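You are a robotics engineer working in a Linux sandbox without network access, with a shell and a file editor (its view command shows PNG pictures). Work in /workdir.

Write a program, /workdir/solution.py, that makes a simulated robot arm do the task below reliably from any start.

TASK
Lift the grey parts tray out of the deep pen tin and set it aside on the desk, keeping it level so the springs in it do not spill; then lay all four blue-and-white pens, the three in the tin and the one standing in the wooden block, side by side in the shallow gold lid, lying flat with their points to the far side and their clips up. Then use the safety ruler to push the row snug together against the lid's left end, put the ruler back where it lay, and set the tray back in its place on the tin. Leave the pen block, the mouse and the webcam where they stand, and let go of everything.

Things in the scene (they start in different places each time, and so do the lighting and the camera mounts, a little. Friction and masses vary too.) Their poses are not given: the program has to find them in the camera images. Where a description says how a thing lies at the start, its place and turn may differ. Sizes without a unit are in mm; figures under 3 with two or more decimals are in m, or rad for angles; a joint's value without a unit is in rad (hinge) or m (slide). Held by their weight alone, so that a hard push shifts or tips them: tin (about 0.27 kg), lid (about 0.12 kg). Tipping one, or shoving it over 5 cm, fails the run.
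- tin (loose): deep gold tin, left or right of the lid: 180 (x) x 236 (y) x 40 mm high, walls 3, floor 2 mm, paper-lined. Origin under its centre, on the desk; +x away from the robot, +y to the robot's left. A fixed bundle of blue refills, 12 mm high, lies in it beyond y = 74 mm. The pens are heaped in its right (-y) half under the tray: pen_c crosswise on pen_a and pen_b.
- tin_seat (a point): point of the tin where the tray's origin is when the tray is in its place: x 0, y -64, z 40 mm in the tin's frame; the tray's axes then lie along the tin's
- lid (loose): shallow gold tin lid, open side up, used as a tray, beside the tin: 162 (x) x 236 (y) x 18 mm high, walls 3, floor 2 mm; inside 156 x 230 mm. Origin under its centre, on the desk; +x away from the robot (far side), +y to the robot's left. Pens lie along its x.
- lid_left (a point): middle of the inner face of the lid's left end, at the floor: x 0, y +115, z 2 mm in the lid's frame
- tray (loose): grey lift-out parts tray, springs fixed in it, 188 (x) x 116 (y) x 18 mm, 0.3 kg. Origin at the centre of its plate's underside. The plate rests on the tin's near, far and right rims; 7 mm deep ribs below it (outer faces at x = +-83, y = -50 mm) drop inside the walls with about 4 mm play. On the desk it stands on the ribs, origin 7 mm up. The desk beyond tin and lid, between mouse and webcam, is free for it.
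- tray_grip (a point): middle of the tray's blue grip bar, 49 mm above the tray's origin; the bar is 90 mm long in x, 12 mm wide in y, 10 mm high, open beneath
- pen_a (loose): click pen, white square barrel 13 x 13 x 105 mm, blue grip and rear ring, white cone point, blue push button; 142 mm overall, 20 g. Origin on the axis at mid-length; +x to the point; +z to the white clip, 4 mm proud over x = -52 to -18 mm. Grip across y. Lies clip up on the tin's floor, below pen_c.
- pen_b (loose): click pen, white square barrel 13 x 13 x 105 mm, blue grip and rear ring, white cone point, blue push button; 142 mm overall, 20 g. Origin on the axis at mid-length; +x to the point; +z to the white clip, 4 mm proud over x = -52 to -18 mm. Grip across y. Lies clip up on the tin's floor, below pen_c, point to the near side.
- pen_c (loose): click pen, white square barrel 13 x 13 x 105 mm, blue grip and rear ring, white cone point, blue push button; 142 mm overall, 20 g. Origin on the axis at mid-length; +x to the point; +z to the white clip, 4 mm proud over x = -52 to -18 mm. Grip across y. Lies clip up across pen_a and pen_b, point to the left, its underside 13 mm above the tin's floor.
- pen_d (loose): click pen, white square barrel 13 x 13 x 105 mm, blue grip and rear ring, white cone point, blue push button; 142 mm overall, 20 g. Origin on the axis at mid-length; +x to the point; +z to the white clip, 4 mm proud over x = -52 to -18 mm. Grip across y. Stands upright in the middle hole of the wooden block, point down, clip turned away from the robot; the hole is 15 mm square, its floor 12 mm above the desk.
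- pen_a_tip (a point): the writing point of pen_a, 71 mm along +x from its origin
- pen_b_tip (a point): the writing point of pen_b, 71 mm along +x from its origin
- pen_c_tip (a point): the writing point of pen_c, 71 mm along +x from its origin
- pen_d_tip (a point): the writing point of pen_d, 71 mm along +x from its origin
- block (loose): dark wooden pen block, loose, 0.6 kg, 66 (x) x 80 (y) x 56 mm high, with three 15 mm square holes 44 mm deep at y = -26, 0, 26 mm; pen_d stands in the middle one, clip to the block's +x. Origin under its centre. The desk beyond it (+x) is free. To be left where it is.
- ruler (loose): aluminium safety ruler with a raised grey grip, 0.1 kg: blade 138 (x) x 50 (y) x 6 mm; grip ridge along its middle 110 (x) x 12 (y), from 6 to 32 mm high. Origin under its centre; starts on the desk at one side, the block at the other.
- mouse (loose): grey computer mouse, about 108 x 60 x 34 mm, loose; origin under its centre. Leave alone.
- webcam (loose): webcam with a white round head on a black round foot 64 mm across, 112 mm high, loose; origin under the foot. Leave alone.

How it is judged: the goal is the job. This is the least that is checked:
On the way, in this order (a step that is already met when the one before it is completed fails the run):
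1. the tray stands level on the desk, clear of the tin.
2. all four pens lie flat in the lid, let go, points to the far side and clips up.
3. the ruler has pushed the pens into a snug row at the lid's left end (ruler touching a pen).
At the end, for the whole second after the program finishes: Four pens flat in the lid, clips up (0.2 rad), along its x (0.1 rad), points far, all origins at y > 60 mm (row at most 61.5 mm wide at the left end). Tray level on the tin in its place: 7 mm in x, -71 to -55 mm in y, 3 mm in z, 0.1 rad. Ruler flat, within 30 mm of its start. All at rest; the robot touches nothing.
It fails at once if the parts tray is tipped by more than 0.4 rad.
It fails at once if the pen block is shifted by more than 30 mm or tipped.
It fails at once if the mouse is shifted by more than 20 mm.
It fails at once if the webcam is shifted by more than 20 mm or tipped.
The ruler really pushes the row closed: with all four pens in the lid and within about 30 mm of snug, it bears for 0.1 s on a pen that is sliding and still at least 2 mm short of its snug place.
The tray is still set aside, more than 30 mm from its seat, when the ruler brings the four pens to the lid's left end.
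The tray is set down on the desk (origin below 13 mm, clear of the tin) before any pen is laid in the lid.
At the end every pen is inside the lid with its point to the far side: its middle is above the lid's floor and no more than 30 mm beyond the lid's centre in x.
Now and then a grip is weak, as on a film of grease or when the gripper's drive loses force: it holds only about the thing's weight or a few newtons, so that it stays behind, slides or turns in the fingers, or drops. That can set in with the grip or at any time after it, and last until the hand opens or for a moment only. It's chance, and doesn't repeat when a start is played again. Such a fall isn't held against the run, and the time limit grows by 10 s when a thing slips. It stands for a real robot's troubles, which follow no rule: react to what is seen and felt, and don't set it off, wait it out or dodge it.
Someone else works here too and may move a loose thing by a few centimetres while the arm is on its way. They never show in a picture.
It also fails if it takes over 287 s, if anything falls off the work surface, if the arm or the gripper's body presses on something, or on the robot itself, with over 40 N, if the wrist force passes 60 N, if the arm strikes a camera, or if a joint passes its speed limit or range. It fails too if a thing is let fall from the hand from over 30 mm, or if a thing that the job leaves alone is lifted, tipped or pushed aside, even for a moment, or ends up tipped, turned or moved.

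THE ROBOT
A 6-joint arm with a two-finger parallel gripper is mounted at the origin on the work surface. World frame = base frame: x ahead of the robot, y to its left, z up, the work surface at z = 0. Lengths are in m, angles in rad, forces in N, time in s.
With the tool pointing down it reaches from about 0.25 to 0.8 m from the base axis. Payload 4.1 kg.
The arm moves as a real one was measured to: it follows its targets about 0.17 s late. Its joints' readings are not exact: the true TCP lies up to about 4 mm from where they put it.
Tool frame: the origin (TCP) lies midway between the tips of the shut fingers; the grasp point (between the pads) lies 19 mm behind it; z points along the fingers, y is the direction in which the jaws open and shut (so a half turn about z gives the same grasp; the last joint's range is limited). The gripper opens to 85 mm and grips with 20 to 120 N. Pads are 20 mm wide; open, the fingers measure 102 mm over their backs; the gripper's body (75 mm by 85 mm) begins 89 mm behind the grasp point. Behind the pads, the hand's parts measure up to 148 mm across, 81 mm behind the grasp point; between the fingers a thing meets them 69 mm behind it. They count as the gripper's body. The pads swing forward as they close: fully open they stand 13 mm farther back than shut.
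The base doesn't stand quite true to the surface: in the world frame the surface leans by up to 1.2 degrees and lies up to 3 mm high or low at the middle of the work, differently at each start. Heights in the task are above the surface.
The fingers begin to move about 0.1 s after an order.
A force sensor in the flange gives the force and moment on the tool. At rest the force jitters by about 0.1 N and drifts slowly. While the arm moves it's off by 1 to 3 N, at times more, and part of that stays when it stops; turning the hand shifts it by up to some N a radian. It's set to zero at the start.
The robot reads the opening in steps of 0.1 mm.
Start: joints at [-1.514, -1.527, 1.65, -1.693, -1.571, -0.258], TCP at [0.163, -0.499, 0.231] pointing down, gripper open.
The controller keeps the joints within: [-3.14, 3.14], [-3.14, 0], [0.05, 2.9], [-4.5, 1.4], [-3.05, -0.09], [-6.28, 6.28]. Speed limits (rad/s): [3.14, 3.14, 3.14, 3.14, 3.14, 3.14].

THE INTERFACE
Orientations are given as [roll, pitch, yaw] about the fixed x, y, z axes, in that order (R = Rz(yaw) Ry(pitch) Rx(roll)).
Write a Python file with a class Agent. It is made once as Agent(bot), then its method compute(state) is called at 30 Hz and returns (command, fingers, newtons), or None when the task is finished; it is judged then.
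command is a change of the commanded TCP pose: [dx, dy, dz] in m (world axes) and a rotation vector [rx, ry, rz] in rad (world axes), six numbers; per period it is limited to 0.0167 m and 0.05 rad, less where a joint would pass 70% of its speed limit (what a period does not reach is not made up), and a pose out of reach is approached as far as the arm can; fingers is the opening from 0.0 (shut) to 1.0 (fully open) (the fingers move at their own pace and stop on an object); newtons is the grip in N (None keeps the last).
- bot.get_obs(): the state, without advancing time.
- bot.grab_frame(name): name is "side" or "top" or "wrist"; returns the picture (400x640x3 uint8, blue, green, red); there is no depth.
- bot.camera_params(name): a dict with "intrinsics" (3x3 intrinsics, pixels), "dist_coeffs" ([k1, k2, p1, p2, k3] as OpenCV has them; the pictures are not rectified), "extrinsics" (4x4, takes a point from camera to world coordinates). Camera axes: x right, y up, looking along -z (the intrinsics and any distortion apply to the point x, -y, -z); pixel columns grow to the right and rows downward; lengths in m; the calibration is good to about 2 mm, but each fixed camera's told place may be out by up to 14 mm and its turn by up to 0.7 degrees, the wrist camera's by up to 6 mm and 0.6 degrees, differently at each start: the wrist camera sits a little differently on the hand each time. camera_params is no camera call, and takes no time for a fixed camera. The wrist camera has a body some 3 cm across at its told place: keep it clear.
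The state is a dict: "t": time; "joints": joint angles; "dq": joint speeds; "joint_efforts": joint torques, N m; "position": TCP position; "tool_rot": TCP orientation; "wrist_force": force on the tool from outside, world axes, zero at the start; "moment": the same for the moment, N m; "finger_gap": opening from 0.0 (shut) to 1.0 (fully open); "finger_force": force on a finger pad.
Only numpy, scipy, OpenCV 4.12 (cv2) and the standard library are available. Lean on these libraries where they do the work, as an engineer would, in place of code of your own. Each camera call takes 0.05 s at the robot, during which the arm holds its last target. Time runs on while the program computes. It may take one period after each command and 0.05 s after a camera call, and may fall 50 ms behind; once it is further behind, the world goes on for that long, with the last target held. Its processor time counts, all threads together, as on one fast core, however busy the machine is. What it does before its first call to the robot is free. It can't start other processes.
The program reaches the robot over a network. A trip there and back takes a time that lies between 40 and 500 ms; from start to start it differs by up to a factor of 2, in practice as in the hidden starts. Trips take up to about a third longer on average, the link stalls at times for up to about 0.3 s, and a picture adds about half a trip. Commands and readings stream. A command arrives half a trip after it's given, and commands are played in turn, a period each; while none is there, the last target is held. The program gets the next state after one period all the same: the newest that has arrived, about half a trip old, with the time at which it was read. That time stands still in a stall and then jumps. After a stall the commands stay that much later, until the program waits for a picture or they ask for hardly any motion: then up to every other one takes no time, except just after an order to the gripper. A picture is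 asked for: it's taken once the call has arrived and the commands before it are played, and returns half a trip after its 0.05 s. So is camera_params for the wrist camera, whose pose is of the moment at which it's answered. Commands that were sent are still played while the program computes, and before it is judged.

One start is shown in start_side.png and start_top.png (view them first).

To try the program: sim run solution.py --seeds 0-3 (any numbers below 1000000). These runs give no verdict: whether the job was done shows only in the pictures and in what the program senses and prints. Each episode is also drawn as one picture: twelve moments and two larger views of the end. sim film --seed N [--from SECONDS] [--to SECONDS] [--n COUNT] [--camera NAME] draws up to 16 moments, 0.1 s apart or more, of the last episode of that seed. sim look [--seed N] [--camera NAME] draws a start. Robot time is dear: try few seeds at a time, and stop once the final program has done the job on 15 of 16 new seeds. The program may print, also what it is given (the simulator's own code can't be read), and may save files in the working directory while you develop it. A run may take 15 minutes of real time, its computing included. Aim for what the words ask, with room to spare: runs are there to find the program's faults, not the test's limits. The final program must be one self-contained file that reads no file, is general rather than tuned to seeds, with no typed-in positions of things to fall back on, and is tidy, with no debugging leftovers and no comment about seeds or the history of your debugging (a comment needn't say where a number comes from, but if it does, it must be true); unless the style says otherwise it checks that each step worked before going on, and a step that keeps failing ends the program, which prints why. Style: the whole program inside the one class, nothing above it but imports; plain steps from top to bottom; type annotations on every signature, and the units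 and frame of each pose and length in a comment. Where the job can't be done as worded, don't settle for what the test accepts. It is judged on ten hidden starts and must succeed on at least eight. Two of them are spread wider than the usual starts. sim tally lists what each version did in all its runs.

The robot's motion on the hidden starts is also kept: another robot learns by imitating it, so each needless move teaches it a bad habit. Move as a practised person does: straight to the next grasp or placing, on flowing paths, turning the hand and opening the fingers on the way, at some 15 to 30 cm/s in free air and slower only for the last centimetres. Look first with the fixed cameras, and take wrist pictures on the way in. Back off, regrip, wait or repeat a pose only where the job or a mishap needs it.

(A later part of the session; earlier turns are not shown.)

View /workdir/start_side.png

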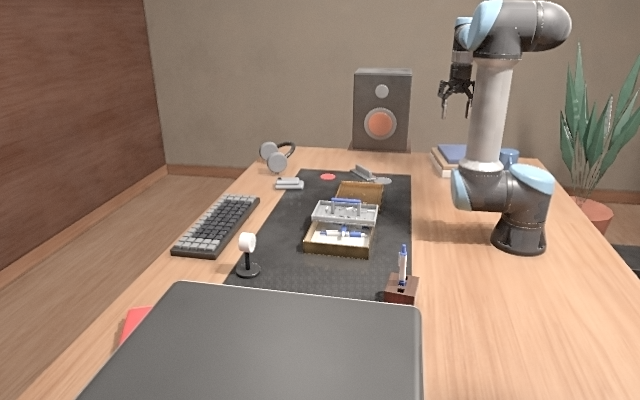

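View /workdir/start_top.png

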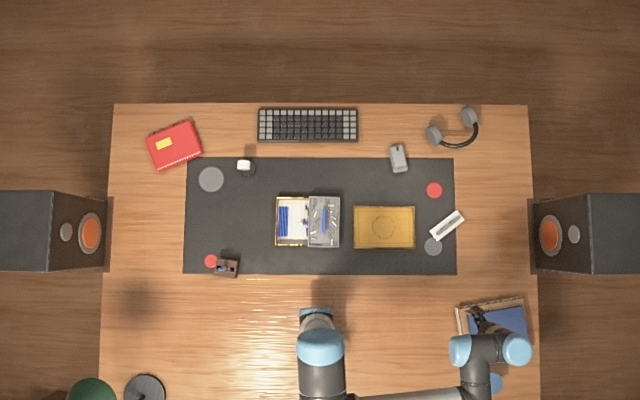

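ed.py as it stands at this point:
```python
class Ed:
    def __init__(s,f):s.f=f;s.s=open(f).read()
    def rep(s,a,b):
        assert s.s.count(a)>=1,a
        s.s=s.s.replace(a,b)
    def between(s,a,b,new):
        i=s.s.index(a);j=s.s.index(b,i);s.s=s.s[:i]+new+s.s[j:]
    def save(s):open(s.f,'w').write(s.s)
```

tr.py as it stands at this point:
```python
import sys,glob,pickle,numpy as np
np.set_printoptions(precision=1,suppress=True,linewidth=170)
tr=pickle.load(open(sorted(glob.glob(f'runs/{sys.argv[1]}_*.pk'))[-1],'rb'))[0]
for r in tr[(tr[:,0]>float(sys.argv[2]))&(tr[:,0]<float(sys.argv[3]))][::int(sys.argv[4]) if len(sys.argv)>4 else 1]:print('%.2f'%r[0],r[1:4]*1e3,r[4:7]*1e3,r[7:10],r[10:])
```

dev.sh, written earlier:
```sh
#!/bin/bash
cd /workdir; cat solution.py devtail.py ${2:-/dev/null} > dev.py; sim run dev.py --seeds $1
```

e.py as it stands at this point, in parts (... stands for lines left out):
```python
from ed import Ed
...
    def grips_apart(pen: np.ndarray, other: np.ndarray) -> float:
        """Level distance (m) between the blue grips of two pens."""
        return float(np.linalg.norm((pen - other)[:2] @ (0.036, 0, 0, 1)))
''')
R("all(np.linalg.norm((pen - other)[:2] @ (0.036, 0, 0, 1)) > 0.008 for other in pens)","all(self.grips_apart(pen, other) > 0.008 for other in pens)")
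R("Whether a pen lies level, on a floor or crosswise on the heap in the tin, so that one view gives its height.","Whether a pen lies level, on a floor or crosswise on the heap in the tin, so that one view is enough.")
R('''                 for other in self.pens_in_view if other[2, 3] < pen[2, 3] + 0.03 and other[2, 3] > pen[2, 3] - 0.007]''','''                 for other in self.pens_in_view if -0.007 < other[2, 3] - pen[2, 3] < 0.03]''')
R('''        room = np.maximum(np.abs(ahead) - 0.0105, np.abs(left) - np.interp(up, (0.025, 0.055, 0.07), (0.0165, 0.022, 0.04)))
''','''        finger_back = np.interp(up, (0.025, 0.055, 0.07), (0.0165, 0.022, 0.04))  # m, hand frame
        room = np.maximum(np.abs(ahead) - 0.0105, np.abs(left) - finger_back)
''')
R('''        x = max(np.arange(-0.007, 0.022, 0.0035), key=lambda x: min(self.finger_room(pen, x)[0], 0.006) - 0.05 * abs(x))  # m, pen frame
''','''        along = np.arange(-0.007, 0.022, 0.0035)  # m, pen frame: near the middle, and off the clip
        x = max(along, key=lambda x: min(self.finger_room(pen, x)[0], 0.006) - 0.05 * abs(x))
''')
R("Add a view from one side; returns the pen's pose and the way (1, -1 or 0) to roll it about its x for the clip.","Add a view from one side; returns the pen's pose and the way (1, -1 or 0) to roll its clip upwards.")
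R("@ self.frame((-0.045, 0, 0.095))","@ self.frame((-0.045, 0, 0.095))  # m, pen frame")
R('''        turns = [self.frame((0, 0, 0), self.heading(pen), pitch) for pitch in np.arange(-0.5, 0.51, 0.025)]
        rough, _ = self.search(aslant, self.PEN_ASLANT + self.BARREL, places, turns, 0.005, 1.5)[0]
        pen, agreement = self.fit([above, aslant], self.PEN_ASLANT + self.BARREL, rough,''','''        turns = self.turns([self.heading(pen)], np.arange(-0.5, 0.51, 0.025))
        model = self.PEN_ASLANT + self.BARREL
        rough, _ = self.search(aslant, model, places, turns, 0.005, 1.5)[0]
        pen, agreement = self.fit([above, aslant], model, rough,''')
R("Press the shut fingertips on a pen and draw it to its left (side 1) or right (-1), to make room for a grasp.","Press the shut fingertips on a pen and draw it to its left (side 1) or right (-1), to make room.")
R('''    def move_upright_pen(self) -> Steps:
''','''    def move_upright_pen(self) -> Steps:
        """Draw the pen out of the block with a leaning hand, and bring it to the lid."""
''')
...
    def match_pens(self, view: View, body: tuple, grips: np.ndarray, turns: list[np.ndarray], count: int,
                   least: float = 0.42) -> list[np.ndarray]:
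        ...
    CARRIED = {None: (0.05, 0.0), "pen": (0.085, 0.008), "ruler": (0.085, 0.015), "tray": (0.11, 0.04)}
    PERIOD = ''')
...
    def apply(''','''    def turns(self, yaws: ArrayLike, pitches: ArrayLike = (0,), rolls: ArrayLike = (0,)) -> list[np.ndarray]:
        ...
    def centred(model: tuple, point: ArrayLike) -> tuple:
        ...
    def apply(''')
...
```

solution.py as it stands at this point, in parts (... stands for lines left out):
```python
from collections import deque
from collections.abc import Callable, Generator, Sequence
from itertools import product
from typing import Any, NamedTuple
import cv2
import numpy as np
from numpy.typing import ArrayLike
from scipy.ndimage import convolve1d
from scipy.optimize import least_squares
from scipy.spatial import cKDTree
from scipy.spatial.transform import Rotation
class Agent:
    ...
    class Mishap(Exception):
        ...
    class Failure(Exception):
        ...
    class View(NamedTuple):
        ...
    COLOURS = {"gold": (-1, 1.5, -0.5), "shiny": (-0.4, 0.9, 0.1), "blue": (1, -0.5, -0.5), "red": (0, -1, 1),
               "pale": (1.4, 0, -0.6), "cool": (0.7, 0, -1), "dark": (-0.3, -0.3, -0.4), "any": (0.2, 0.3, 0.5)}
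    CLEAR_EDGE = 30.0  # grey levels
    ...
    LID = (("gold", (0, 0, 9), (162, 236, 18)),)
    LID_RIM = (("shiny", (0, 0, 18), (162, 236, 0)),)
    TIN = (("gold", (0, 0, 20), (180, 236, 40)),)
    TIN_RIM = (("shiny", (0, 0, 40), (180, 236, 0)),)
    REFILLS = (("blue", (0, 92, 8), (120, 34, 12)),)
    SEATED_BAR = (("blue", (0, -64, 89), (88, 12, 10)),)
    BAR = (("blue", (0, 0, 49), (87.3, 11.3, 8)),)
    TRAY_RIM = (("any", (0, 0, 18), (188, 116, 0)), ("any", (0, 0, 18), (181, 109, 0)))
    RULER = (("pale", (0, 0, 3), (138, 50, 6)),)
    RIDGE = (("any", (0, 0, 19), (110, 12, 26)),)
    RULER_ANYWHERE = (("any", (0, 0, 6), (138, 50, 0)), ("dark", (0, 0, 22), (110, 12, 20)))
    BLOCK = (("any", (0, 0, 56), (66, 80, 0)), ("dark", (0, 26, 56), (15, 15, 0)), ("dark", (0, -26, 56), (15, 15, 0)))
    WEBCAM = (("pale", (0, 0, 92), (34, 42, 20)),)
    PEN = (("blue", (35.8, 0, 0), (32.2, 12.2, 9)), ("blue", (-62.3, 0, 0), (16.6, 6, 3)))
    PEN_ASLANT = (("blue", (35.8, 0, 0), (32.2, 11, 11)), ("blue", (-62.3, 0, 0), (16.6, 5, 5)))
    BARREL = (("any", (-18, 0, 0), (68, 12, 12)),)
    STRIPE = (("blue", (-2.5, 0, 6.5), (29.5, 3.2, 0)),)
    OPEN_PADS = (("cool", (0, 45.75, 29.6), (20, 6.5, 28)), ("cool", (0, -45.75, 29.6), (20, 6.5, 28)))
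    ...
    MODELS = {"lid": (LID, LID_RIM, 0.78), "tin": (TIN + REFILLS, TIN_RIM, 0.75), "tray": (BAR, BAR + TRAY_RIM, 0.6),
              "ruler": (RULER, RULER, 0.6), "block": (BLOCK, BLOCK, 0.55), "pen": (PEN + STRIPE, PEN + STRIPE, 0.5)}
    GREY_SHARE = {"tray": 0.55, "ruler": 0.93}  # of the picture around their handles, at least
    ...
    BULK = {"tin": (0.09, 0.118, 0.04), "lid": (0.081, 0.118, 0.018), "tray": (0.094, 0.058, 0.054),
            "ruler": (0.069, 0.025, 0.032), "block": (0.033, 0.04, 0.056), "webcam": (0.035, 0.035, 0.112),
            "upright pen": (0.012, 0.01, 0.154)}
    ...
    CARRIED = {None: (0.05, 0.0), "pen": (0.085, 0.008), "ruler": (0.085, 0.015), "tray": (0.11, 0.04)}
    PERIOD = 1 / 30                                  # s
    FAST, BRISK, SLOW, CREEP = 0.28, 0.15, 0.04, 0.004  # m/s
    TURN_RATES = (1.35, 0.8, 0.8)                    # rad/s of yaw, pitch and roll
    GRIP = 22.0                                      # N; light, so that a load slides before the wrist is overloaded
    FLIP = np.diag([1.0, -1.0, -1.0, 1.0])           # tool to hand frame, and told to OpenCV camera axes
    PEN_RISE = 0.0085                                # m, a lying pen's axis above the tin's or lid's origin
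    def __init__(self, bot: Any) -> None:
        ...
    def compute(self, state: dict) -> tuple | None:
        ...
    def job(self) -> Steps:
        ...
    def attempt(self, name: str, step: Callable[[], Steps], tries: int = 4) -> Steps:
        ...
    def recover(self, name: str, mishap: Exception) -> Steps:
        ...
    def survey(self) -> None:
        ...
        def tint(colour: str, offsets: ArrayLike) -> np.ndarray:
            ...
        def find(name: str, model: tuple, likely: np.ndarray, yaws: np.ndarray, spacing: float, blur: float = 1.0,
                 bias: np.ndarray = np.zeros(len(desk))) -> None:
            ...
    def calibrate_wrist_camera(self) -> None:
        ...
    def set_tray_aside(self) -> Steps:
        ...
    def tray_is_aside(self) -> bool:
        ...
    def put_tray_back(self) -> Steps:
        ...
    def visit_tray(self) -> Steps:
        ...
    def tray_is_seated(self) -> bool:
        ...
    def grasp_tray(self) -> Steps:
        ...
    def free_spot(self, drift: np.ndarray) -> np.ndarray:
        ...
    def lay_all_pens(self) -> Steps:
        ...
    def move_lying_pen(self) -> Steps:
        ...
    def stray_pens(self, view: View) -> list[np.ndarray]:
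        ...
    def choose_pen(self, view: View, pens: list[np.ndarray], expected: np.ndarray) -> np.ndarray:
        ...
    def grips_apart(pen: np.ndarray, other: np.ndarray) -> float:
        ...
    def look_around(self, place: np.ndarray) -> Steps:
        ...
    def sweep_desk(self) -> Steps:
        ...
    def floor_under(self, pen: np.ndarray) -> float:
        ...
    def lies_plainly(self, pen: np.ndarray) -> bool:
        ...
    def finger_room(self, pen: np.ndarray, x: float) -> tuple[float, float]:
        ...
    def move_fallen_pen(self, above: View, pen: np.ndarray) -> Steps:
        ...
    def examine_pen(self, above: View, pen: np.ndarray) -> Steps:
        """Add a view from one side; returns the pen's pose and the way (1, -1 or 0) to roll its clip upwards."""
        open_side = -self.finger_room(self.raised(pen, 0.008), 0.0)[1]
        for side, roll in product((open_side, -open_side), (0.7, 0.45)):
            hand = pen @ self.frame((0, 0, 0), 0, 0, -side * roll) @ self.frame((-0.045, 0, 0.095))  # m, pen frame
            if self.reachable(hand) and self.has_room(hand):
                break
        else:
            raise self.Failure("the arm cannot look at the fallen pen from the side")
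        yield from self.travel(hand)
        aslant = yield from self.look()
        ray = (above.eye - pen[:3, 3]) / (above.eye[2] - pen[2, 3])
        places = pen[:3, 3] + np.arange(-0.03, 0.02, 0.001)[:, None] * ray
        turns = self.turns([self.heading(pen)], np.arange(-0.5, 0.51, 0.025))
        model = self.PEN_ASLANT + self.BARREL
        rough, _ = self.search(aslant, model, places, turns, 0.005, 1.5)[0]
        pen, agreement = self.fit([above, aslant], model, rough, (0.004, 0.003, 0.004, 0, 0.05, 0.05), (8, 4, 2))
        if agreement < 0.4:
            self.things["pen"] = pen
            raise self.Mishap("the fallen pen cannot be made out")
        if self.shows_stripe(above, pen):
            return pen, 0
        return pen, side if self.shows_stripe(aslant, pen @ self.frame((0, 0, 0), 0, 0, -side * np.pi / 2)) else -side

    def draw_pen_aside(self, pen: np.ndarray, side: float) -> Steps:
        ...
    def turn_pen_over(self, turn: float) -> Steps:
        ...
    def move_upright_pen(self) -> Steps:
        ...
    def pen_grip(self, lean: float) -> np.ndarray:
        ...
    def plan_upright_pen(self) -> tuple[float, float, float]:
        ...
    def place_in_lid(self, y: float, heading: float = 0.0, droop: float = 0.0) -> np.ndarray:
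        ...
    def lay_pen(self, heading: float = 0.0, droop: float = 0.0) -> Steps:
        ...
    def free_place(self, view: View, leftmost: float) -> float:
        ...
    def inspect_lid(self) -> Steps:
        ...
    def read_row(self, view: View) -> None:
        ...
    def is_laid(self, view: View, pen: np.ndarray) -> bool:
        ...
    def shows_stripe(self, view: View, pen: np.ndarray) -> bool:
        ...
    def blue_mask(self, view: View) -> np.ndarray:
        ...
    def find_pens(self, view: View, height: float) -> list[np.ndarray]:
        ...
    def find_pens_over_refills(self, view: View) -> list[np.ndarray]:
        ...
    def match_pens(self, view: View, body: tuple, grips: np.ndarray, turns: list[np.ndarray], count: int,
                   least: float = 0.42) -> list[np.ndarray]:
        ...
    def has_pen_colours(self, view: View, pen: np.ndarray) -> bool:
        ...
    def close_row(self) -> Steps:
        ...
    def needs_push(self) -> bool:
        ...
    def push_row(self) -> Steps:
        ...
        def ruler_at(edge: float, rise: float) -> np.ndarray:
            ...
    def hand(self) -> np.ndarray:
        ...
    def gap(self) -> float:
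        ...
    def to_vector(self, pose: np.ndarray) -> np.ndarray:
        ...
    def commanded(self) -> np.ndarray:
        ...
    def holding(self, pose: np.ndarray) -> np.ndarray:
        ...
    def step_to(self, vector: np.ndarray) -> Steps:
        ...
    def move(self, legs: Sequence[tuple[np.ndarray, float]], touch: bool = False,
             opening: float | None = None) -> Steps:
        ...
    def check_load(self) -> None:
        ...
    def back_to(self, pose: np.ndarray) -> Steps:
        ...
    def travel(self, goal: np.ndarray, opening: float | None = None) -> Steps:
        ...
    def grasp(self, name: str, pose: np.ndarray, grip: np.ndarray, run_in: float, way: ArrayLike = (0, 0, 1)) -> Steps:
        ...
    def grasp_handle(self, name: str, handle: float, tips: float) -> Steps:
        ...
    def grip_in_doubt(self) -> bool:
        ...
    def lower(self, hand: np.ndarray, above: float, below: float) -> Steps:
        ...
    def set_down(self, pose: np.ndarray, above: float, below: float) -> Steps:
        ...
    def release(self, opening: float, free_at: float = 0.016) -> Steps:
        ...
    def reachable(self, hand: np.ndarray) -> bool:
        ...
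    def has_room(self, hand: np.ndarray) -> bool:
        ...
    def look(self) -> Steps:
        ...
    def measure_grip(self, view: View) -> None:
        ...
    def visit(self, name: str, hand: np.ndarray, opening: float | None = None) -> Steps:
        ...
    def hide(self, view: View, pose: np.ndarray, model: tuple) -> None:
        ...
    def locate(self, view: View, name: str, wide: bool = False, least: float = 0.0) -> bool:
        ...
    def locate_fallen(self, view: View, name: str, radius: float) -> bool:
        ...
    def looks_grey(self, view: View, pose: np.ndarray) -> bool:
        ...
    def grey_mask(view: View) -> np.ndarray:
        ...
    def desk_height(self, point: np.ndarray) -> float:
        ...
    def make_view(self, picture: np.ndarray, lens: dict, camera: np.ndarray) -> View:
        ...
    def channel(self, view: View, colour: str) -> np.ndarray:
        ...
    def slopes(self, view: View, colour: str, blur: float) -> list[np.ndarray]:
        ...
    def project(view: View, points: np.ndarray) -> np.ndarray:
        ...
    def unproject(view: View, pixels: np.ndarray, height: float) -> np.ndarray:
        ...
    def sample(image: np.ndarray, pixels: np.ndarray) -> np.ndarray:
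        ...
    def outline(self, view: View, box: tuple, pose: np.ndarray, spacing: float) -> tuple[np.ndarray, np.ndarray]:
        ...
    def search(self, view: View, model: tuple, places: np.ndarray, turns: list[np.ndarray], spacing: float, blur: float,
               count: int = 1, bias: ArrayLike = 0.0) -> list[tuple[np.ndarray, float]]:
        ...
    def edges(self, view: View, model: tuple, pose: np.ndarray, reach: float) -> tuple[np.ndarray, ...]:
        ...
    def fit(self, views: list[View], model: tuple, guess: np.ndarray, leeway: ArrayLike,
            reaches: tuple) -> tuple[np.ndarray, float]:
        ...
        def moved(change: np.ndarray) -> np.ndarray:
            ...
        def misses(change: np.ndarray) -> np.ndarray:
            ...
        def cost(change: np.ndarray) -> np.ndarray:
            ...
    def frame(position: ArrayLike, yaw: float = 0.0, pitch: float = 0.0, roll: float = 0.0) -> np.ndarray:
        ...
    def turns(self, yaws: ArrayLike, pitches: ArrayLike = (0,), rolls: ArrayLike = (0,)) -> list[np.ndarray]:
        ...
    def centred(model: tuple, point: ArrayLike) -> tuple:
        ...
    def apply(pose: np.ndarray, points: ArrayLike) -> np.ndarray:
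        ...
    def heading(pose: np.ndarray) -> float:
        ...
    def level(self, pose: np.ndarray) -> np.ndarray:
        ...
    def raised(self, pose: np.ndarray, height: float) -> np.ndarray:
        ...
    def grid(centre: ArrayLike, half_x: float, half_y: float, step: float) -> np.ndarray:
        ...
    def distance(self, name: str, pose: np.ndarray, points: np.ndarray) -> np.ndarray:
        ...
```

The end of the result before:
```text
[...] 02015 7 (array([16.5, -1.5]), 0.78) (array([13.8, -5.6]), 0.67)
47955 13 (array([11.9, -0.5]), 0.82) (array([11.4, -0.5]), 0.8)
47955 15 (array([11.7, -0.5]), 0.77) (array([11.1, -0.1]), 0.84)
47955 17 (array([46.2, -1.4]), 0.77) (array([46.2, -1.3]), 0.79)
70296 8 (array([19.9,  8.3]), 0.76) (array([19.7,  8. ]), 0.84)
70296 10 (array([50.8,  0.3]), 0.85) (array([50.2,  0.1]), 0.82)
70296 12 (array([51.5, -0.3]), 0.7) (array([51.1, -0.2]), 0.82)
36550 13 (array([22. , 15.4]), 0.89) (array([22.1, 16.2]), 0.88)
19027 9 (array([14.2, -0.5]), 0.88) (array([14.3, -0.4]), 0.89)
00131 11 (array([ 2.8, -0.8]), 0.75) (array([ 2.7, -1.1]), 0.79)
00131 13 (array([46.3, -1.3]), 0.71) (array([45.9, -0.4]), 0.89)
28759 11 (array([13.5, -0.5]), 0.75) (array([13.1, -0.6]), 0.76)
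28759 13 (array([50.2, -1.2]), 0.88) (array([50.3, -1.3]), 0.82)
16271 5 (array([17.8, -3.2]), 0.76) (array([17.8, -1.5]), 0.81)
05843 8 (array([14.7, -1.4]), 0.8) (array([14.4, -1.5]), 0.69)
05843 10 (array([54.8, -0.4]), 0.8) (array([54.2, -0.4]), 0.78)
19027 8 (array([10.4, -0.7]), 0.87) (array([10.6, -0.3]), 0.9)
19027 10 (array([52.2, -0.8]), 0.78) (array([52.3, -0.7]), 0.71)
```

```bash
cd /workdir && python3 - <<'E'
from ed import Ed
e=Ed('solution.py')
e.between('''        model = self.PEN_ASLANT + self.BARREL''','''        if agreement < 0.4:
            self.things["pen"]''','''        rough, _ = self.search(aslant, self.PEN_ASLANT + self.BARREL, places, turns, 0.005, 1.5)[0]
        fits = [self.fit([above, aslant], model, rough, (0.004, 0.003, 0.004, 0, 0.05, 0.05), (8, 4, 2))
                for model in (self.PEN_ASLANT, self.PEN_ASLANT + self.BARREL)]  # the barrel shows poorly on white
        pen, agreement = max(fits, key=lambda fit: fit[1])
''')
e.save()
E
sim run solution.py --seeds 200-203
```

```text
seed 200: ran (76.63 s, 2.09 s of it while the program computed)
  peaks (forces smoothed over 0.04 s; joint_speed as a share of its limit): {'wrist_N': 21.18, 'joint_speed': 0.57}
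seed 201: ran (76.9 s, 1.97 s of it while the program computed)
  peaks (forces smoothed over 0.04 s; joint_speed as a share of its limit): {'wrist_N': 10.38, 'joint_speed': 0.59}
seed 202: ran (84.32 s, 2.13 s of it while the program computed)
  peaks (forces smoothed over 0.04 s; joint_speed as a share of its limit): {'wrist_N': 13.93, 'joint_speed': 0.58}
  printed:
    69.6 s, putting the tray back: the tray slipped out of the fingers
    73.9 s, putting the tray back: the tray slipped out of the fingers
seed 203: ran (73.56 s, 2.02 s of it while the program computed)
  peaks (forces smoothed over 0.04 s; joint_speed as a share of its limit): {'wrist_N': 15.75, 'joint_speed': 0.59}; upsets: ['lid was moved 23 mm at 15.2 s']
seed 200 drawn, picture: /workdir/pics/film_53_200.png
seed 201 drawn, picture: /workdir/pics/film_53_201.png
seed 202 drawn, picture: /workdir/pics/film_53_202.png
seed 203 drawn, picture: /workdir/pics/film_53_203.png
4 run
```

View /workdir/pics/film_53_202.png

```bash
cd /workdir && sim film --seed 202 --from 67.5 --to 75 --n 16 --camera wrist
```

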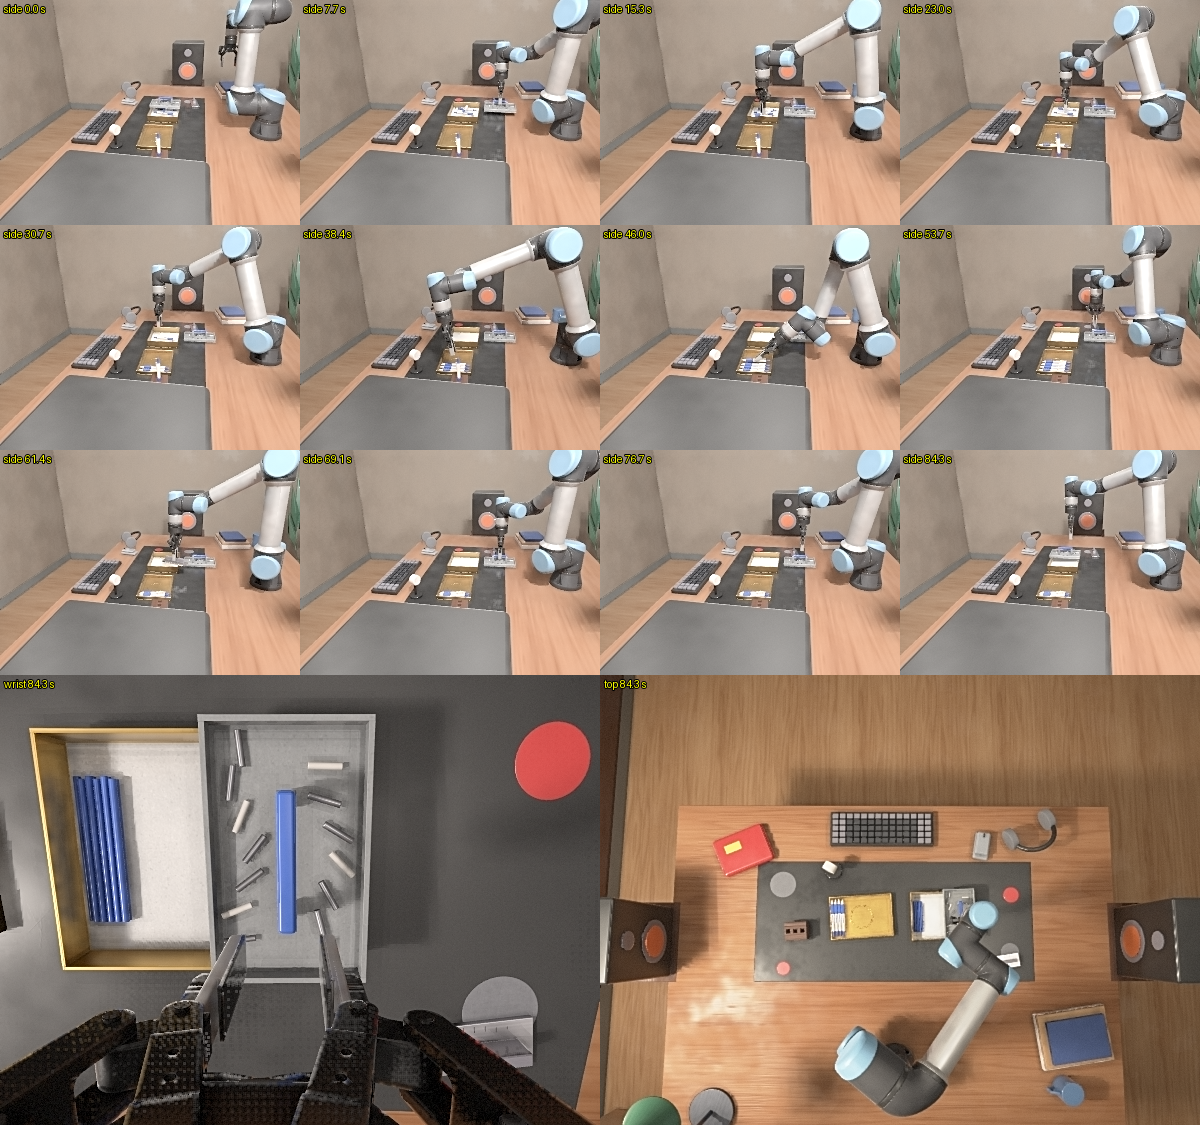

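```text
picture: /workdir/pics/part_3_202.png
```

View /workdir/pics/part_3_202.png

```bash
cd /workdir && sim run solution.py --seeds 204-209
```

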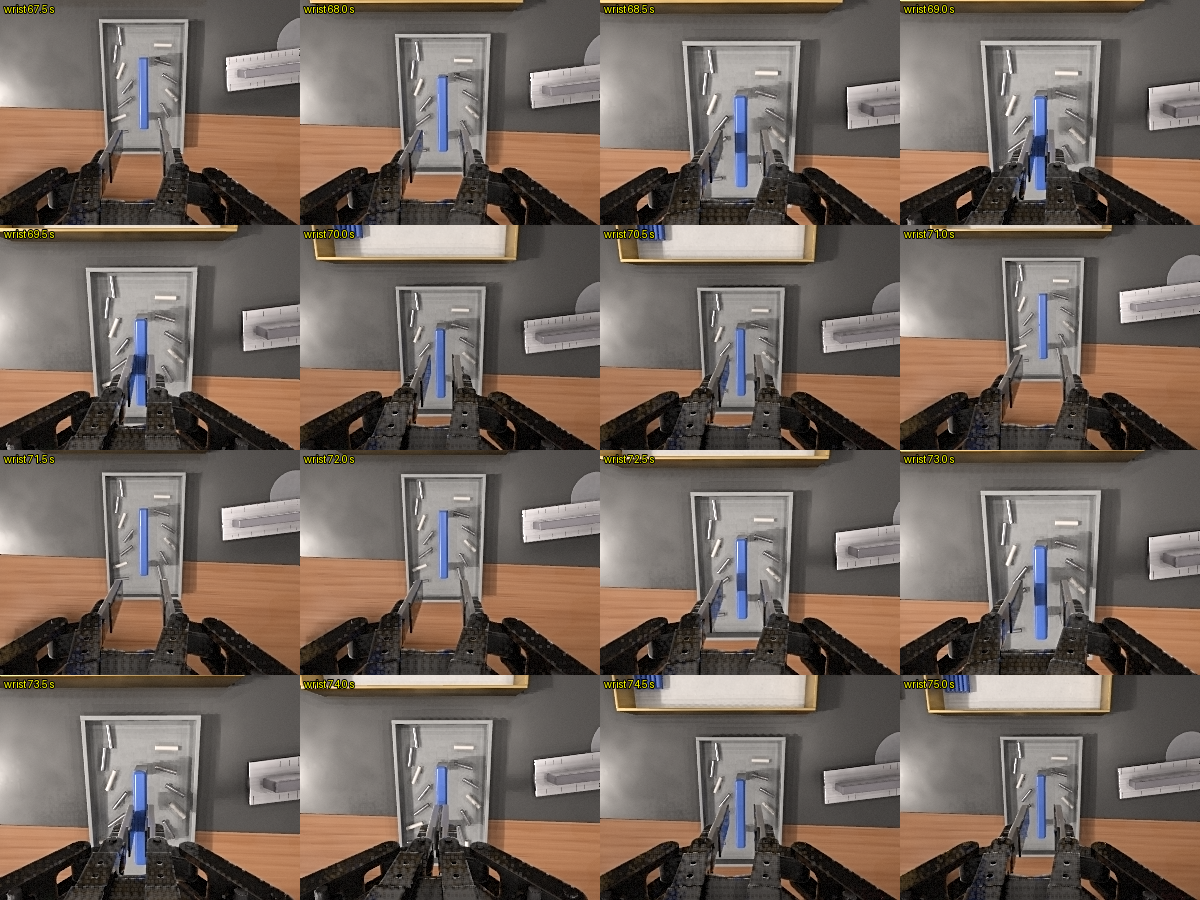

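```text
seed 204: ran (80.53 s, 2.14 s of it while the program computed)
  peaks (forces smoothed over 0.04 s; joint_speed as a share of its limit): {'wrist_N': 7.61, 'joint_speed': 0.67}
seed 205: ran (82.06 s, 2.09 s of it while the program computed)
  peaks (forces smoothed over 0.04 s; joint_speed as a share of its limit): {'wrist_N': 17.11, 'joint_speed': 0.55}; upsets: ['lid was moved 21 mm at 15.8 s']
  printed:
    71.2 s, putting the tray back: the tray slipped out of the fingers
seed 206: ran (82.44 s, 2.23 s of it while the program computed)
  peaks (forces smoothed over 0.04 s; joint_speed as a share of its limit): {'wrist_N': 15.89, 'joint_speed': 0.55}; upsets: ['lid was moved 22 mm at 15.3 s']
seed 207: ran (84.16 s, 2.14 s of it while the program computed)
  peaks (forces smoothed over 0.04 s; joint_speed as a share of its limit): {'wrist_N': 14.51, 'joint_speed': 0.54}; upsets: ['lid was moved 16 mm at 15.0 s']
  printed:
    73.4 s, putting the tray back: the tray slipped out of the fingers
seed 208: ran (79.86 s, 2.07 s of it while the program computed)
  peaks (forces smoothed over 0.04 s; joint_speed as a share of its limit): {'wrist_N': 15.87, 'joint_speed': 0.52}
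seed 209: ran (80.58 s, 2.25 s of it while the program computed)
  peaks (forces smoothed over 0.04 s; joint_speed as a share of its limit): {'wrist_N': 14.86, 'joint_speed': 0.49}
seed 204 drawn, picture: /workdir/pics/film_59_204.png
seed 205 drawn, picture: /workdir/pics/film_59_205.png
seed 206 drawn, picture: /workdir/pics/film_59_206.png
seed 207 drawn, picture: /workdir/pics/film_59_207.png
seed 208 drawn, picture: /workdir/pics/film_59_208.png
seed 209 drawn, picture: /workdir/pics/film_59_209.png
6 run
```

```bash
cd /workdir && rm -f runs/*; ./dev.sh 205; ./dev.sh 207; ./dev.sh 202; for f in runs/*.log; do t=$(basename $f .log); g=$(grep "GRASP tray" $f | sed -n 2p); echo $t $g; s=$(echo $g | cut -d' ' -f1); python3 tr.py $t $(python3 -c "print($s-.3,$s+1)") 3; done
```

```text
seed 205: ran (81.18 s, 2.24 s of it while the program computed)
  peaks (forces smoothed over 0.04 s; joint_speed as a share of its limit): {'wrist_N': 11.17, 'joint_speed': 0.55}; upsets: ['lid was moved 21 mm at 15.8 s']
  printed:
    tag 25927
    23.9 s, laying the pens: the pen slipped out of the fingers
    ['  65.0 ROW [109.   95.7  70.4  82.6] 0', '  72.4 SEAT [-215.5  -64.2    7.5   -0.6    0.6   -0. ]', '  79.6 SEAT [  1.4 -61.9  39.3  -0.2   0.2   0. ]'] ['-1.3', '0.2', '-0.0']
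seed 205 drawn, picture: /workdir/pics/film_60_205.png
1 run
seed 207: ran (80.97 s, 2.0 s of it while the program computed)
  peaks (forces smoothed over 0.04 s; joint_speed as a share of its limit): {'wrist_N': 14.45, 'joint_speed': 0.54}; upsets: ['lid was moved 16 mm at 14.9 s']
  printed:
    tag 64159
    ['  64.7 ROW [108.4  82.1  95.3  69.6] 0', '  72.2 SEAT [   2.9 -194.9    7.3    0.    -0.5    0. ]', '  79.4 SEAT [  0.8 -61.8  39.2   0.1  -0.2  -0. ]'] ['0.9', '0.2', '-1.2']
seed 207 drawn, picture: /workdir/pics/film_61_207.png
1 run
seed 202: ran (75.69 s, 1.97 s of it while the program computed)
  peaks (forces smoothed over 0.04 s; joint_speed as a share of its limit): {'wrist_N': 14.63, 'joint_speed': 0.58}
  printed:
    tag 34767
    ['  60.1 ROW [108.6  70.   95.3  83.2] 0', '  67.3 SEAT [-215.2  -29.6    7.9   -0.7    0.1   -0.1]', '  74.2 SEAT [  1.2 -62.3  39.   -0.3   0.1   0.1]'] ['-0.2', '0.2', '-0.1']
seed 202 drawn, picture: /workdir/pics/film_62_202.png
1 run
25927 74.1 GRASP tray [ 366. -270.9 38.7 0. 0. -3.7] 10.5 24
73.81 [ 365.9 -270.9   41. ] [ 366.  -270.9   38.7] [-0.1  0.6  1. ] [36.  0.  0.]
73.90 [ 366.  -270.9   39.5] [ 366.  -270.9   38.7] [-0.3  1.   0.6] [36.  0.  0.]
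74.00 [ 366.  -270.9   39. ] [ 366.  -270.9   38.7] [0.2 1.4 0.4] [28.9  0.   0. ]
74.10 [ 366.  -270.9   38.8] [ 366.  -270.9   38.7] [0.1 1.1 0.3] [14.  0.  0.]
74.20 [ 366.1 -271.    38.9] [ 366.  -270.9   39.4] [-0.1  2.   3.4] [10.5 24.3  0. ]
74.30 [ 366.1 -271.    38.9] [ 366.  -270.9   43.9] [-0.3  2.1  4. ] [10.5 24.4  0. ]
74.40 [ 366.1 -271.    38.9] [ 366.  -270.9   54.4] [0.1 1.8 3.1] [10.5 24.3  0. ]
74.50 [ 365.9 -270.8   39. ] [ 366.  -270.9   68.7] [ 0.5  1.  -3.9] [10.5 23.6  0. ]
74.60 [ 365.7 -270.6   41.5] [ 366.1 -270.9   83.7] [-0.3  0.6 -3.9] [10.5 23.6  0. ]
74.71 [ 365.7 -270.6   49.4] [ 369.3 -271.1   97. ] [-0.7  1.1 -4.1] [10.5 23.6  0. ]
74.80 [ 365.9 -270.7   60. ] [ 381.8 -271.7  105.4] [-0.5  0.7 -4.9] [10.5 23.6  0. ]
74.90 [ 366.1 -270.9   73.8] [ 404.9 -273.   108.3] [ 0.1  1.9 -3.9] [10.5 23.6  0. ]
75.00 [ 368.  -271.1   87.4] [ 432.5 -274.4  108.7] [ 0.3  2.1 -4.1] [10.5 23.6  0. ]
34767 68.9 GRASP tray [ 337. -216.1 39.1 0. 0. 2.1] 10.5 24
68.61 [ 336.9 -216.    41.6] [ 337.  -216.1   39.1] [-1.7 -1.1 -0.9] [36.  0.  0.]
68.71 [ 336.9 -216.    39.9] [ 337.  -216.1   39.1] [-2.1 -0.9 -0.8] [36.  0.  0.]
68.81 [ 336.9 -216.    39.4] [ 337.  -216.1   39.1] [-2.1 -1.  -0.7] [28.9  0.   0. ]
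68.91 [ 337.  -216.    39.2] [ 337.  -216.1   39.1] [-1.8 -0.8 -0.6] [14.  0.  0.]
69.00 [ 337.  -216.2   39.3] [ 337.  -216.1   39.8] [-2.4 -0.6  3.7] [10.5 24.3  0. ]
69.11 [ 337.  -216.2   39.3] [ 337.  -216.1   44.2] [-2.9 -0.3  4.1] [10.5 24.3  0. ]
69.21 [ 337.  -216.2   39.3] [ 337.  -216.1   54.8] [-1.8 -1.2  1. ] [10.5 24.   0. ]
69.31 [ 336.8 -215.8   39.8] [ 337.  -216.1   69.1] [-1.4 -0.9 -5.1] [10.5 23.5  0. ]
69.41 [ 336.7 -215.7   43.3] [ 337.3 -216.1   83.9] [-1.7 -1.  -5.3] [10.5 23.5  0. ]
69.50 [ 336.7 -215.7   50.7] [ 341.8 -216.7   96.6] [-1.8 -0.6 -5.5] [10.5 23.5  0. ]
69.61 [ 336.9 -215.9   63.8] [ 356.5 -218.6  103.7] [-2.3 -1.7 -4.7] [10.5 23.5  0. ]
69.71 [ 337.5 -216.1   77.6] [ 380.9 -221.7  105.8] [-3.4 -1.3 -4.6] [10.5 23.5  0. ]
69.81 [ 341.5 -216.7   90.2] [ 408.5 -225.2  106.2] [-2.9 -0.8 -3.2] [10.5 23.5  0. ]
64159 73.9 GRASP tray [ 513.7 -297.4 44.8 0. 0. 0.6] 10.5 23
73.62 [ 513.6 -297.4   46.3] [ 513.7 -297.4   44.8] [-0.7  1.7  0.2] [36.  0.  0.]
73.72 [ 513.7 -297.4   45.3] [ 513.7 -297.4   44.8] [-1.   1.4 -0.4] [35.4  0.   0. ]
73.83 [ 513.7 -297.4   45. ] [ 513.7 -297.4   44.8] [-0.8  1.1 -0.2] [20.2  0.   0. ]
73.92 [ 513.8 -297.5   45. ] [ 513.7 -297.4   45. ] [-1.7  1.5  2.7] [10.5 24.5  0. ]
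74.03 [ 513.8 -297.5   45. ] [ 513.7 -297.4   47.8] [-1.6  1.7  1.9] [10.5 24.3  0. ]
74.12 [ 513.8 -297.5   45. ] [ 513.7 -297.4   56.4] [-1.3  1.7  2. ] [10.5 24.3  0. ]
74.23 [ 513.8 -297.5   45.1] [ 513.7 -297.4   69.9] [-0.7  1.4 -1.1] [10.5 24.   0. ]
74.33 [ 513.5 -297.2   46.2] [ 513.7 -297.4   84.8] [-0.1  1.2 -2.9] [10.5 23.9  0. ]
74.43 [ 513.5 -297.2   51.2] [ 513.3 -295.1   98.6] [ 0.1  0.7 -3.5] [10.5 23.9  0. ]
74.53 [ 513.5 -297.3   60. ] [ 511.3 -284.2  107.8] [-0.2  1.3 -2.6] [10.5 23.9  0. ]
74.62 [ 513.6 -297.3   72.9] [ 507.3 -262.6  111.4] [-0.4  1.5 -2.8] [10.5 23.9  0. ]
74.72 [ 513.6 -296.5   86.8] [ 502.4 -235.7  112.1] [ 0.1  0.9 -1.2] [10.5 23.9  0. ]
74.83 [ 512.6 -291.1   98.8] [ 497.4 -208.3  112.5] [-0.6  1.  -2.2] [10.5 23.9  0. ]
```

```bash
cd /workdir && sim run solution.py --seeds 210-215; python3 - <<'E'
import cv2,numpy as np,glob
out=[]
for s in range(200,216):
    f=glob.glob(f'pics/film_53_{s}.png')+glob.glob(f'pics/film_59_{s}.png') or glob.glob(f'pics/film_*_{s}.png')
    im=cv2.imread(f[0]);c=cv2.resize(im[835:1015,735:1075],None,fx=1.45,fy=1.45,interpolation=cv2.INTER_CUBIC)
    w=cv2.resize(im[675:1040,0:600],(c.shape[1],230));c=np.vstack([c,w]);cv2.putText(c,str(s),(5,25),0,.8,(0,255,255),2);out.append(c)
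for k in(0,1):cv2.imwrite(f'm{k}.png',np.vstack([np.hstack(out[8*k+i:8*k+i+4]) for i in(0,4)]))
E
```

View /workdir/m0.png

View /workdir/m1.png

```text
seed 210: ran (83.21 s, 2.21 s of it while the program computed)
  peaks (forces smoothed over 0.04 s; joint_speed as a share of its limit): {'wrist_N': 20.05, 'joint_speed': 0.51}; upsets: ['lid was moved 23 mm at 16.8 s']
seed 211: ran (79.22 s, 2.16 s of it while the program computed)
  peaks (forces smoothed over 0.04 s; joint_speed as a share of its limit): {'wrist_N': 11.1, 'joint_speed': 0.57}; upsets: ['lid was moved 22 mm at 16.3 s']
seed 212: ran (81.98 s, 2.2 s of it while the program computed)
  peaks (forces smoothed over 0.04 s; joint_speed as a share of its limit): {'wrist_N': 22.16, 'joint_speed': 0.55}
seed 213: ran (77.92 s, 2.1 s of it while the program computed)
  peaks (forces smoothed over 0.04 s; joint_speed as a share of its limit): {'wrist_N': 18.14, 'joint_speed': 0.66}
seed 214: ran (78.69 s, 1.95 s of it while the program computed)
  peaks (forces smoothed over 0.04 s; joint_speed as a share of its limit): {'wrist_N': 18.03, 'joint_speed': 0.56}; upsets: ['lid was moved 24 mm at 16.6 s']
seed 215: ran (75.18 s, 2.04 s of it while the program computed)
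  peaks (forces smoothed over 0.04 s; joint_speed as a share of its limit): {'wrist_N': 14.1, 'joint_speed': 0.65}; upsets: ['lid was moved 25 mm at 14.7 s']
seed 210 drawn, picture: /workdir/pics/film_68_210.png
seed 211 drawn, picture: /workdir/pics/film_68_211.png
seed 212 drawn, picture: /workdir/pics/film_68_212.png
seed 213 drawn, picture: /workdir/pics/film_68_213.png
seed 214 drawn, picture: /workdir/pics/film_68_214.png
seed 215 drawn, picture: /workdir/pics/film_68_215.png
6 run
```

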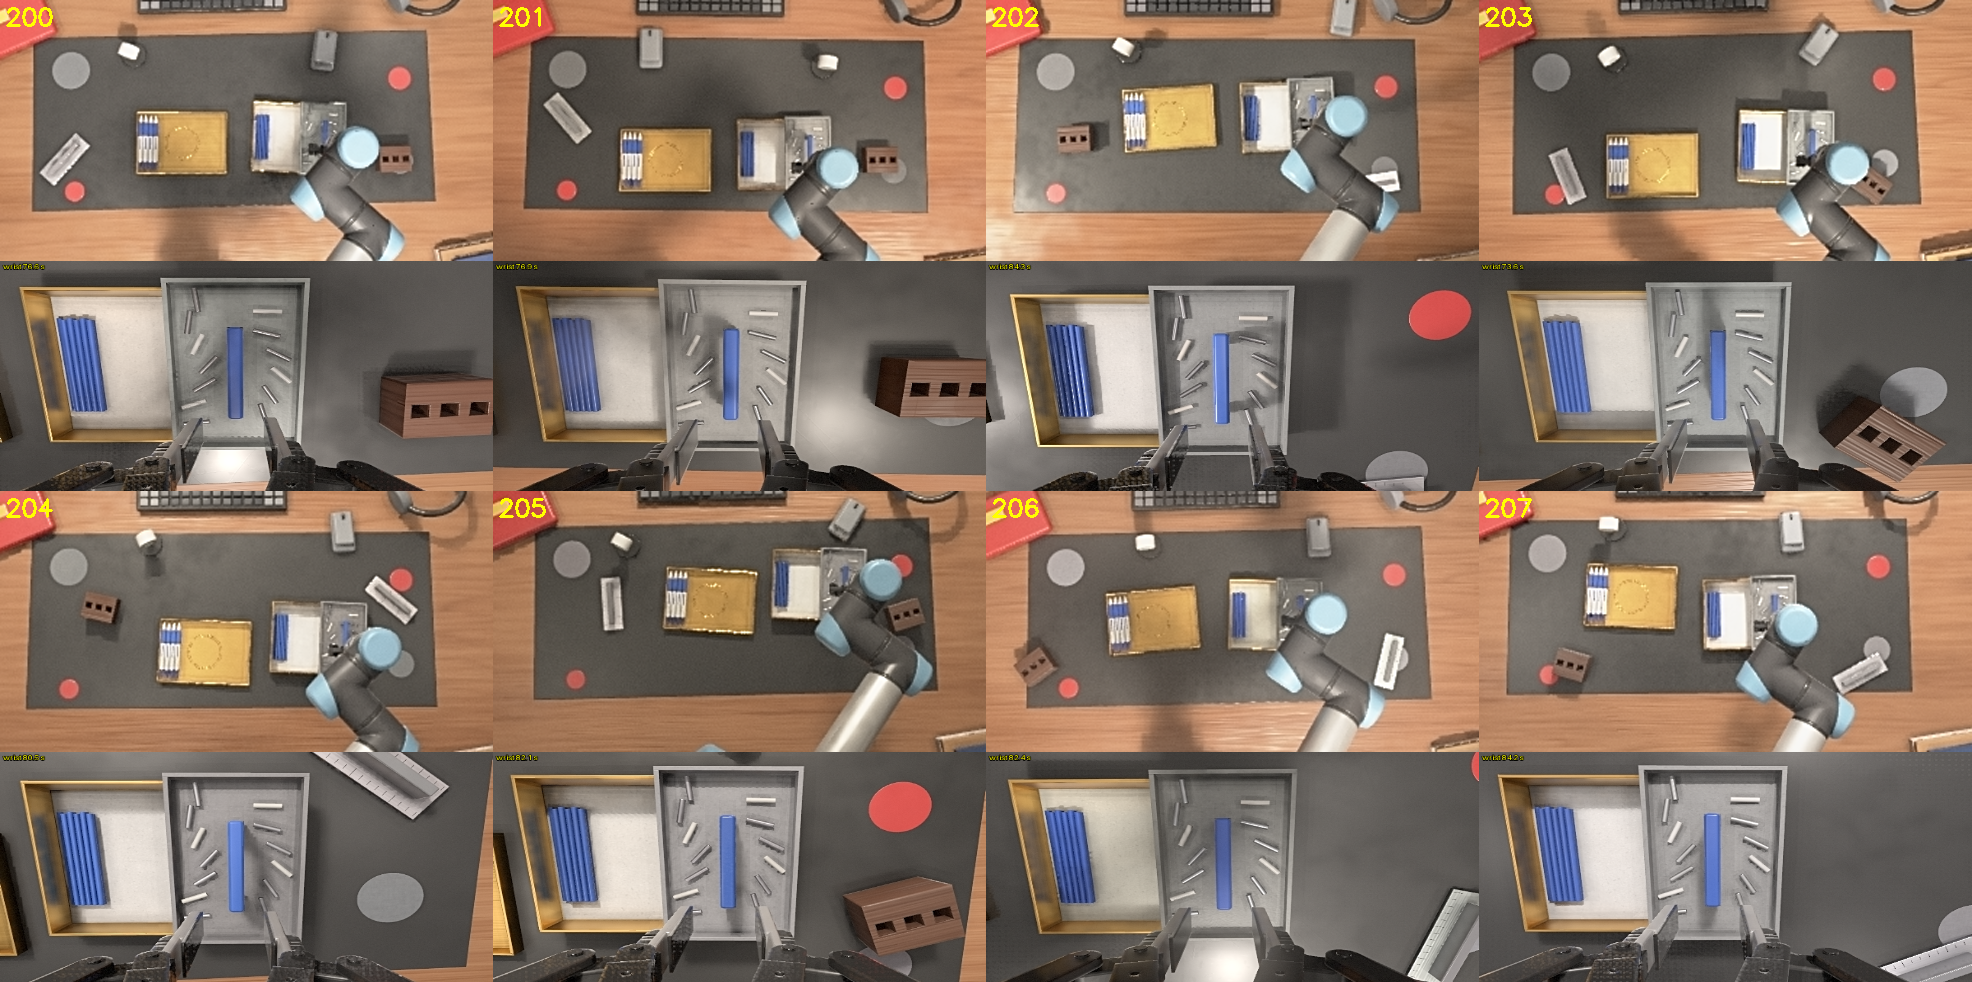

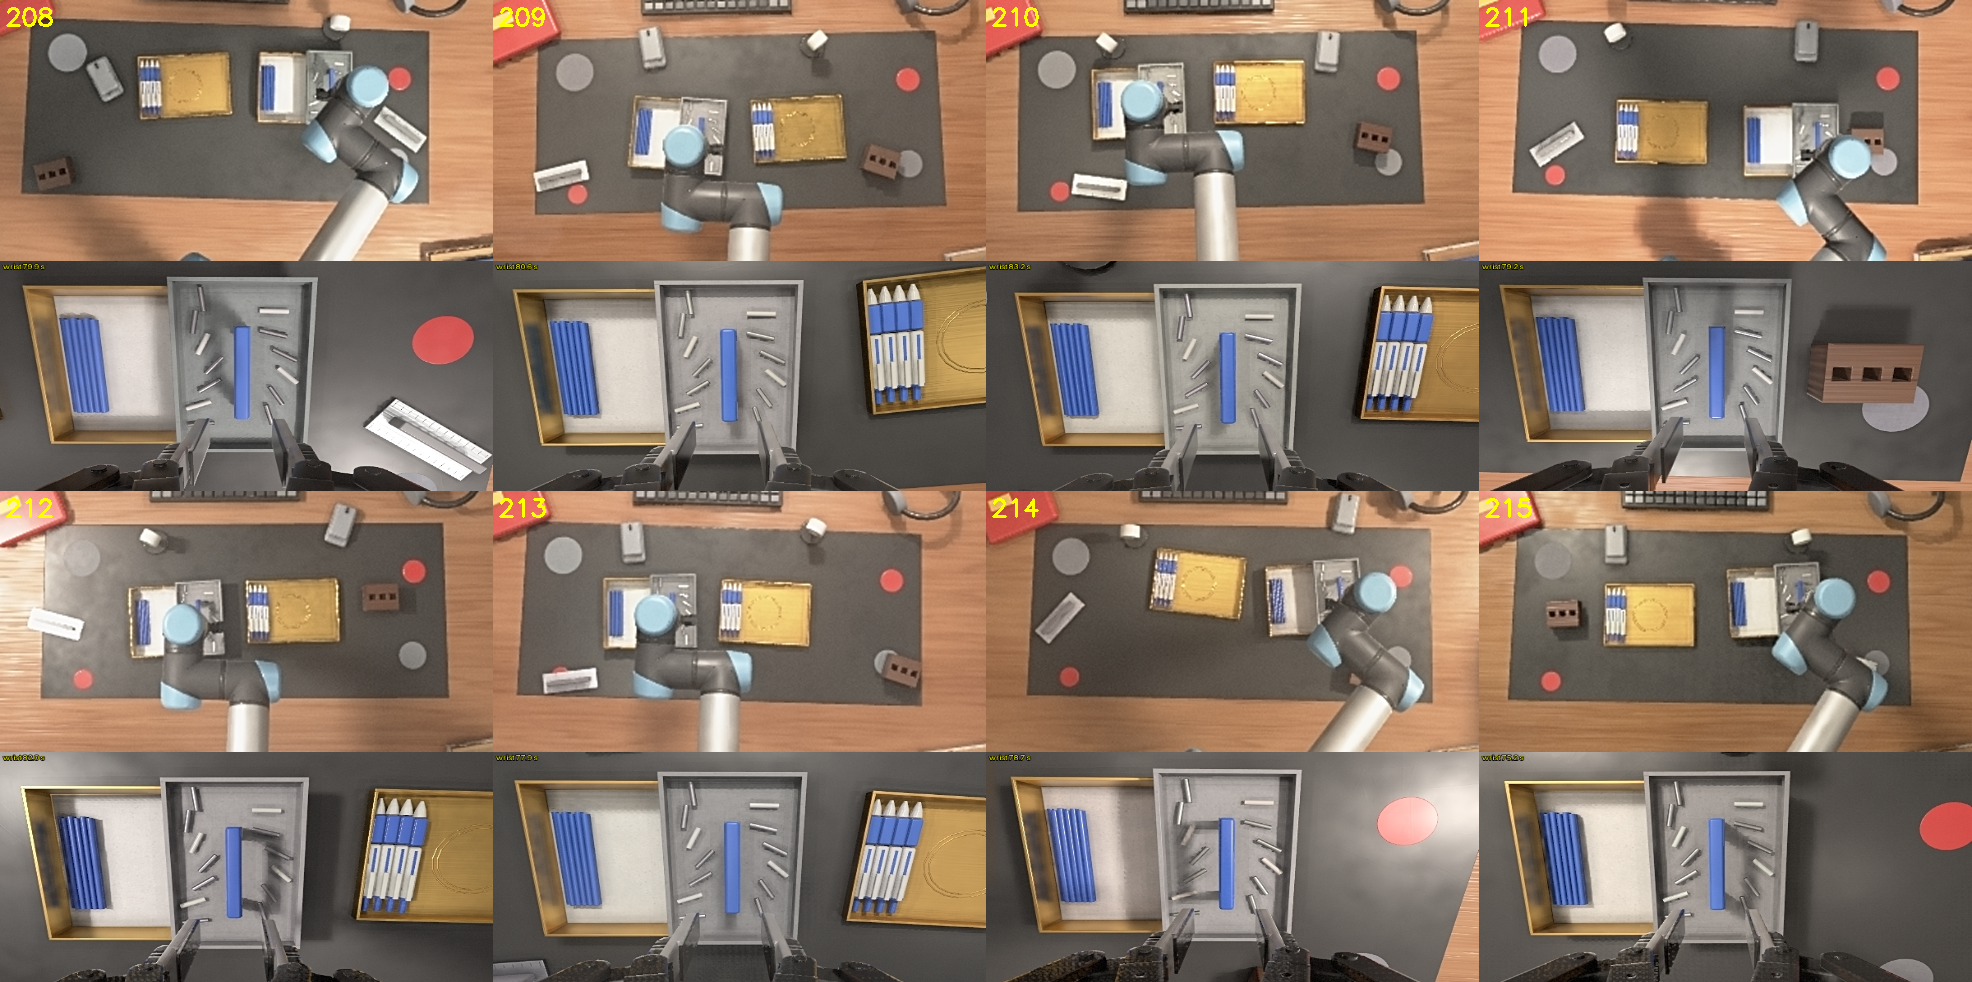

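```bash
cd /workdir && sim tally | tail -14; grep -n -i "seed\|debug\|todo\|open(\|pickle" solution.py; python3 - <<'E'
import ast
t=ast.parse(open('/workdir/solution.py').read())
print([type(n).__name__ for n in t.body])
src=open('/workdir/solution.py').read()
for n in ast.walk(t):
    if isinstance(n,ast.FunctionDef):
        if n.returns is None or any(a.annotation is None and a.arg!='self' for a in n.args.args):print('unannotated',n.name)
        if src.count(n.name)<2:print('unused',n.name)
for n in t.body[-1].body:
    if isinstance(n,ast.Assign):
        for x in ast.walk(n.targets[0]):
            if isinstance(x,ast.Name) and src.count(x.id)<2:print('unused',x.id)
E
```

```text
versions 1-5: 10 runs
version 6, dev.py: 6 runs, on seeds 1-6; peak wrist force 48 N, highest fall 23 mm, largest shift of a thing to be left alone 1 mm
version 7, dev.py: 8 runs, on seeds 7-14; peak wrist force 62 N, highest fall 58 mm, largest shift of a thing to be left alone 1 mm
version 8, dev.py: 3 runs, on seeds 9-11; peak wrist force 18 N, highest fall 40 mm, largest shift of a thing to be left alone 0 mm
version 9, dev.py: 3 runs, on seeds 9-11; peak wrist force 17 N, highest fall 42 mm, largest shift of a thing to be left alone 1 mm
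version 10, dev.py: 6 runs, on seeds 11,15-19; peak wrist force 62 N, highest fall 48 mm, largest shift of a thing to be left alone 2 mm
version 11, dev.py: 1 runs, on seeds 16; peak wrist force 22 N, highest fall 55 mm, largest shift of a thing to be left alone 1 mm
version 12, dev.py: 6 runs, on seeds 20-25; peak wrist force 65 N, highest fall 29 mm, largest shift of a thing to be left alone 434 mm
version 13, dev.py: 3 runs, on seeds 20,23-24; peak wrist force 65 N, highest fall 37 mm, largest shift of a thing to be left alone 385 mm
version 14, dev.py: 1 runs, on seeds 20; peak wrist force 10 N, highest fall 10 mm, largest shift of a thing to be left alone 2 mm
version 15, dev.py: 2 runs, on seeds 26-27; peak wrist force 16 N, highest fall 0 mm, largest shift of a thing to be left alone 1 mm
version 16, solution.py as it stands: 16 runs, on seeds 200-215; peak wrist force 22 N, highest fall 26 mm, largest shift of a thing to be left alone 2 mm
version 17, dev.py: 3 runs, on seeds 202,205,207; peak wrist force 15 N, highest fall 1 mm, largest shift of a thing to be left alone 1 mm
['ImportFrom', 'ImportFrom', 'ImportFrom', 'ImportFrom', 'Import', 'Import', 'ImportFrom', 'ImportFrom', 'ImportFrom', 'ImportFrom', 'ImportFrom', 'ClassDef']
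unused __init__
unused compute
```

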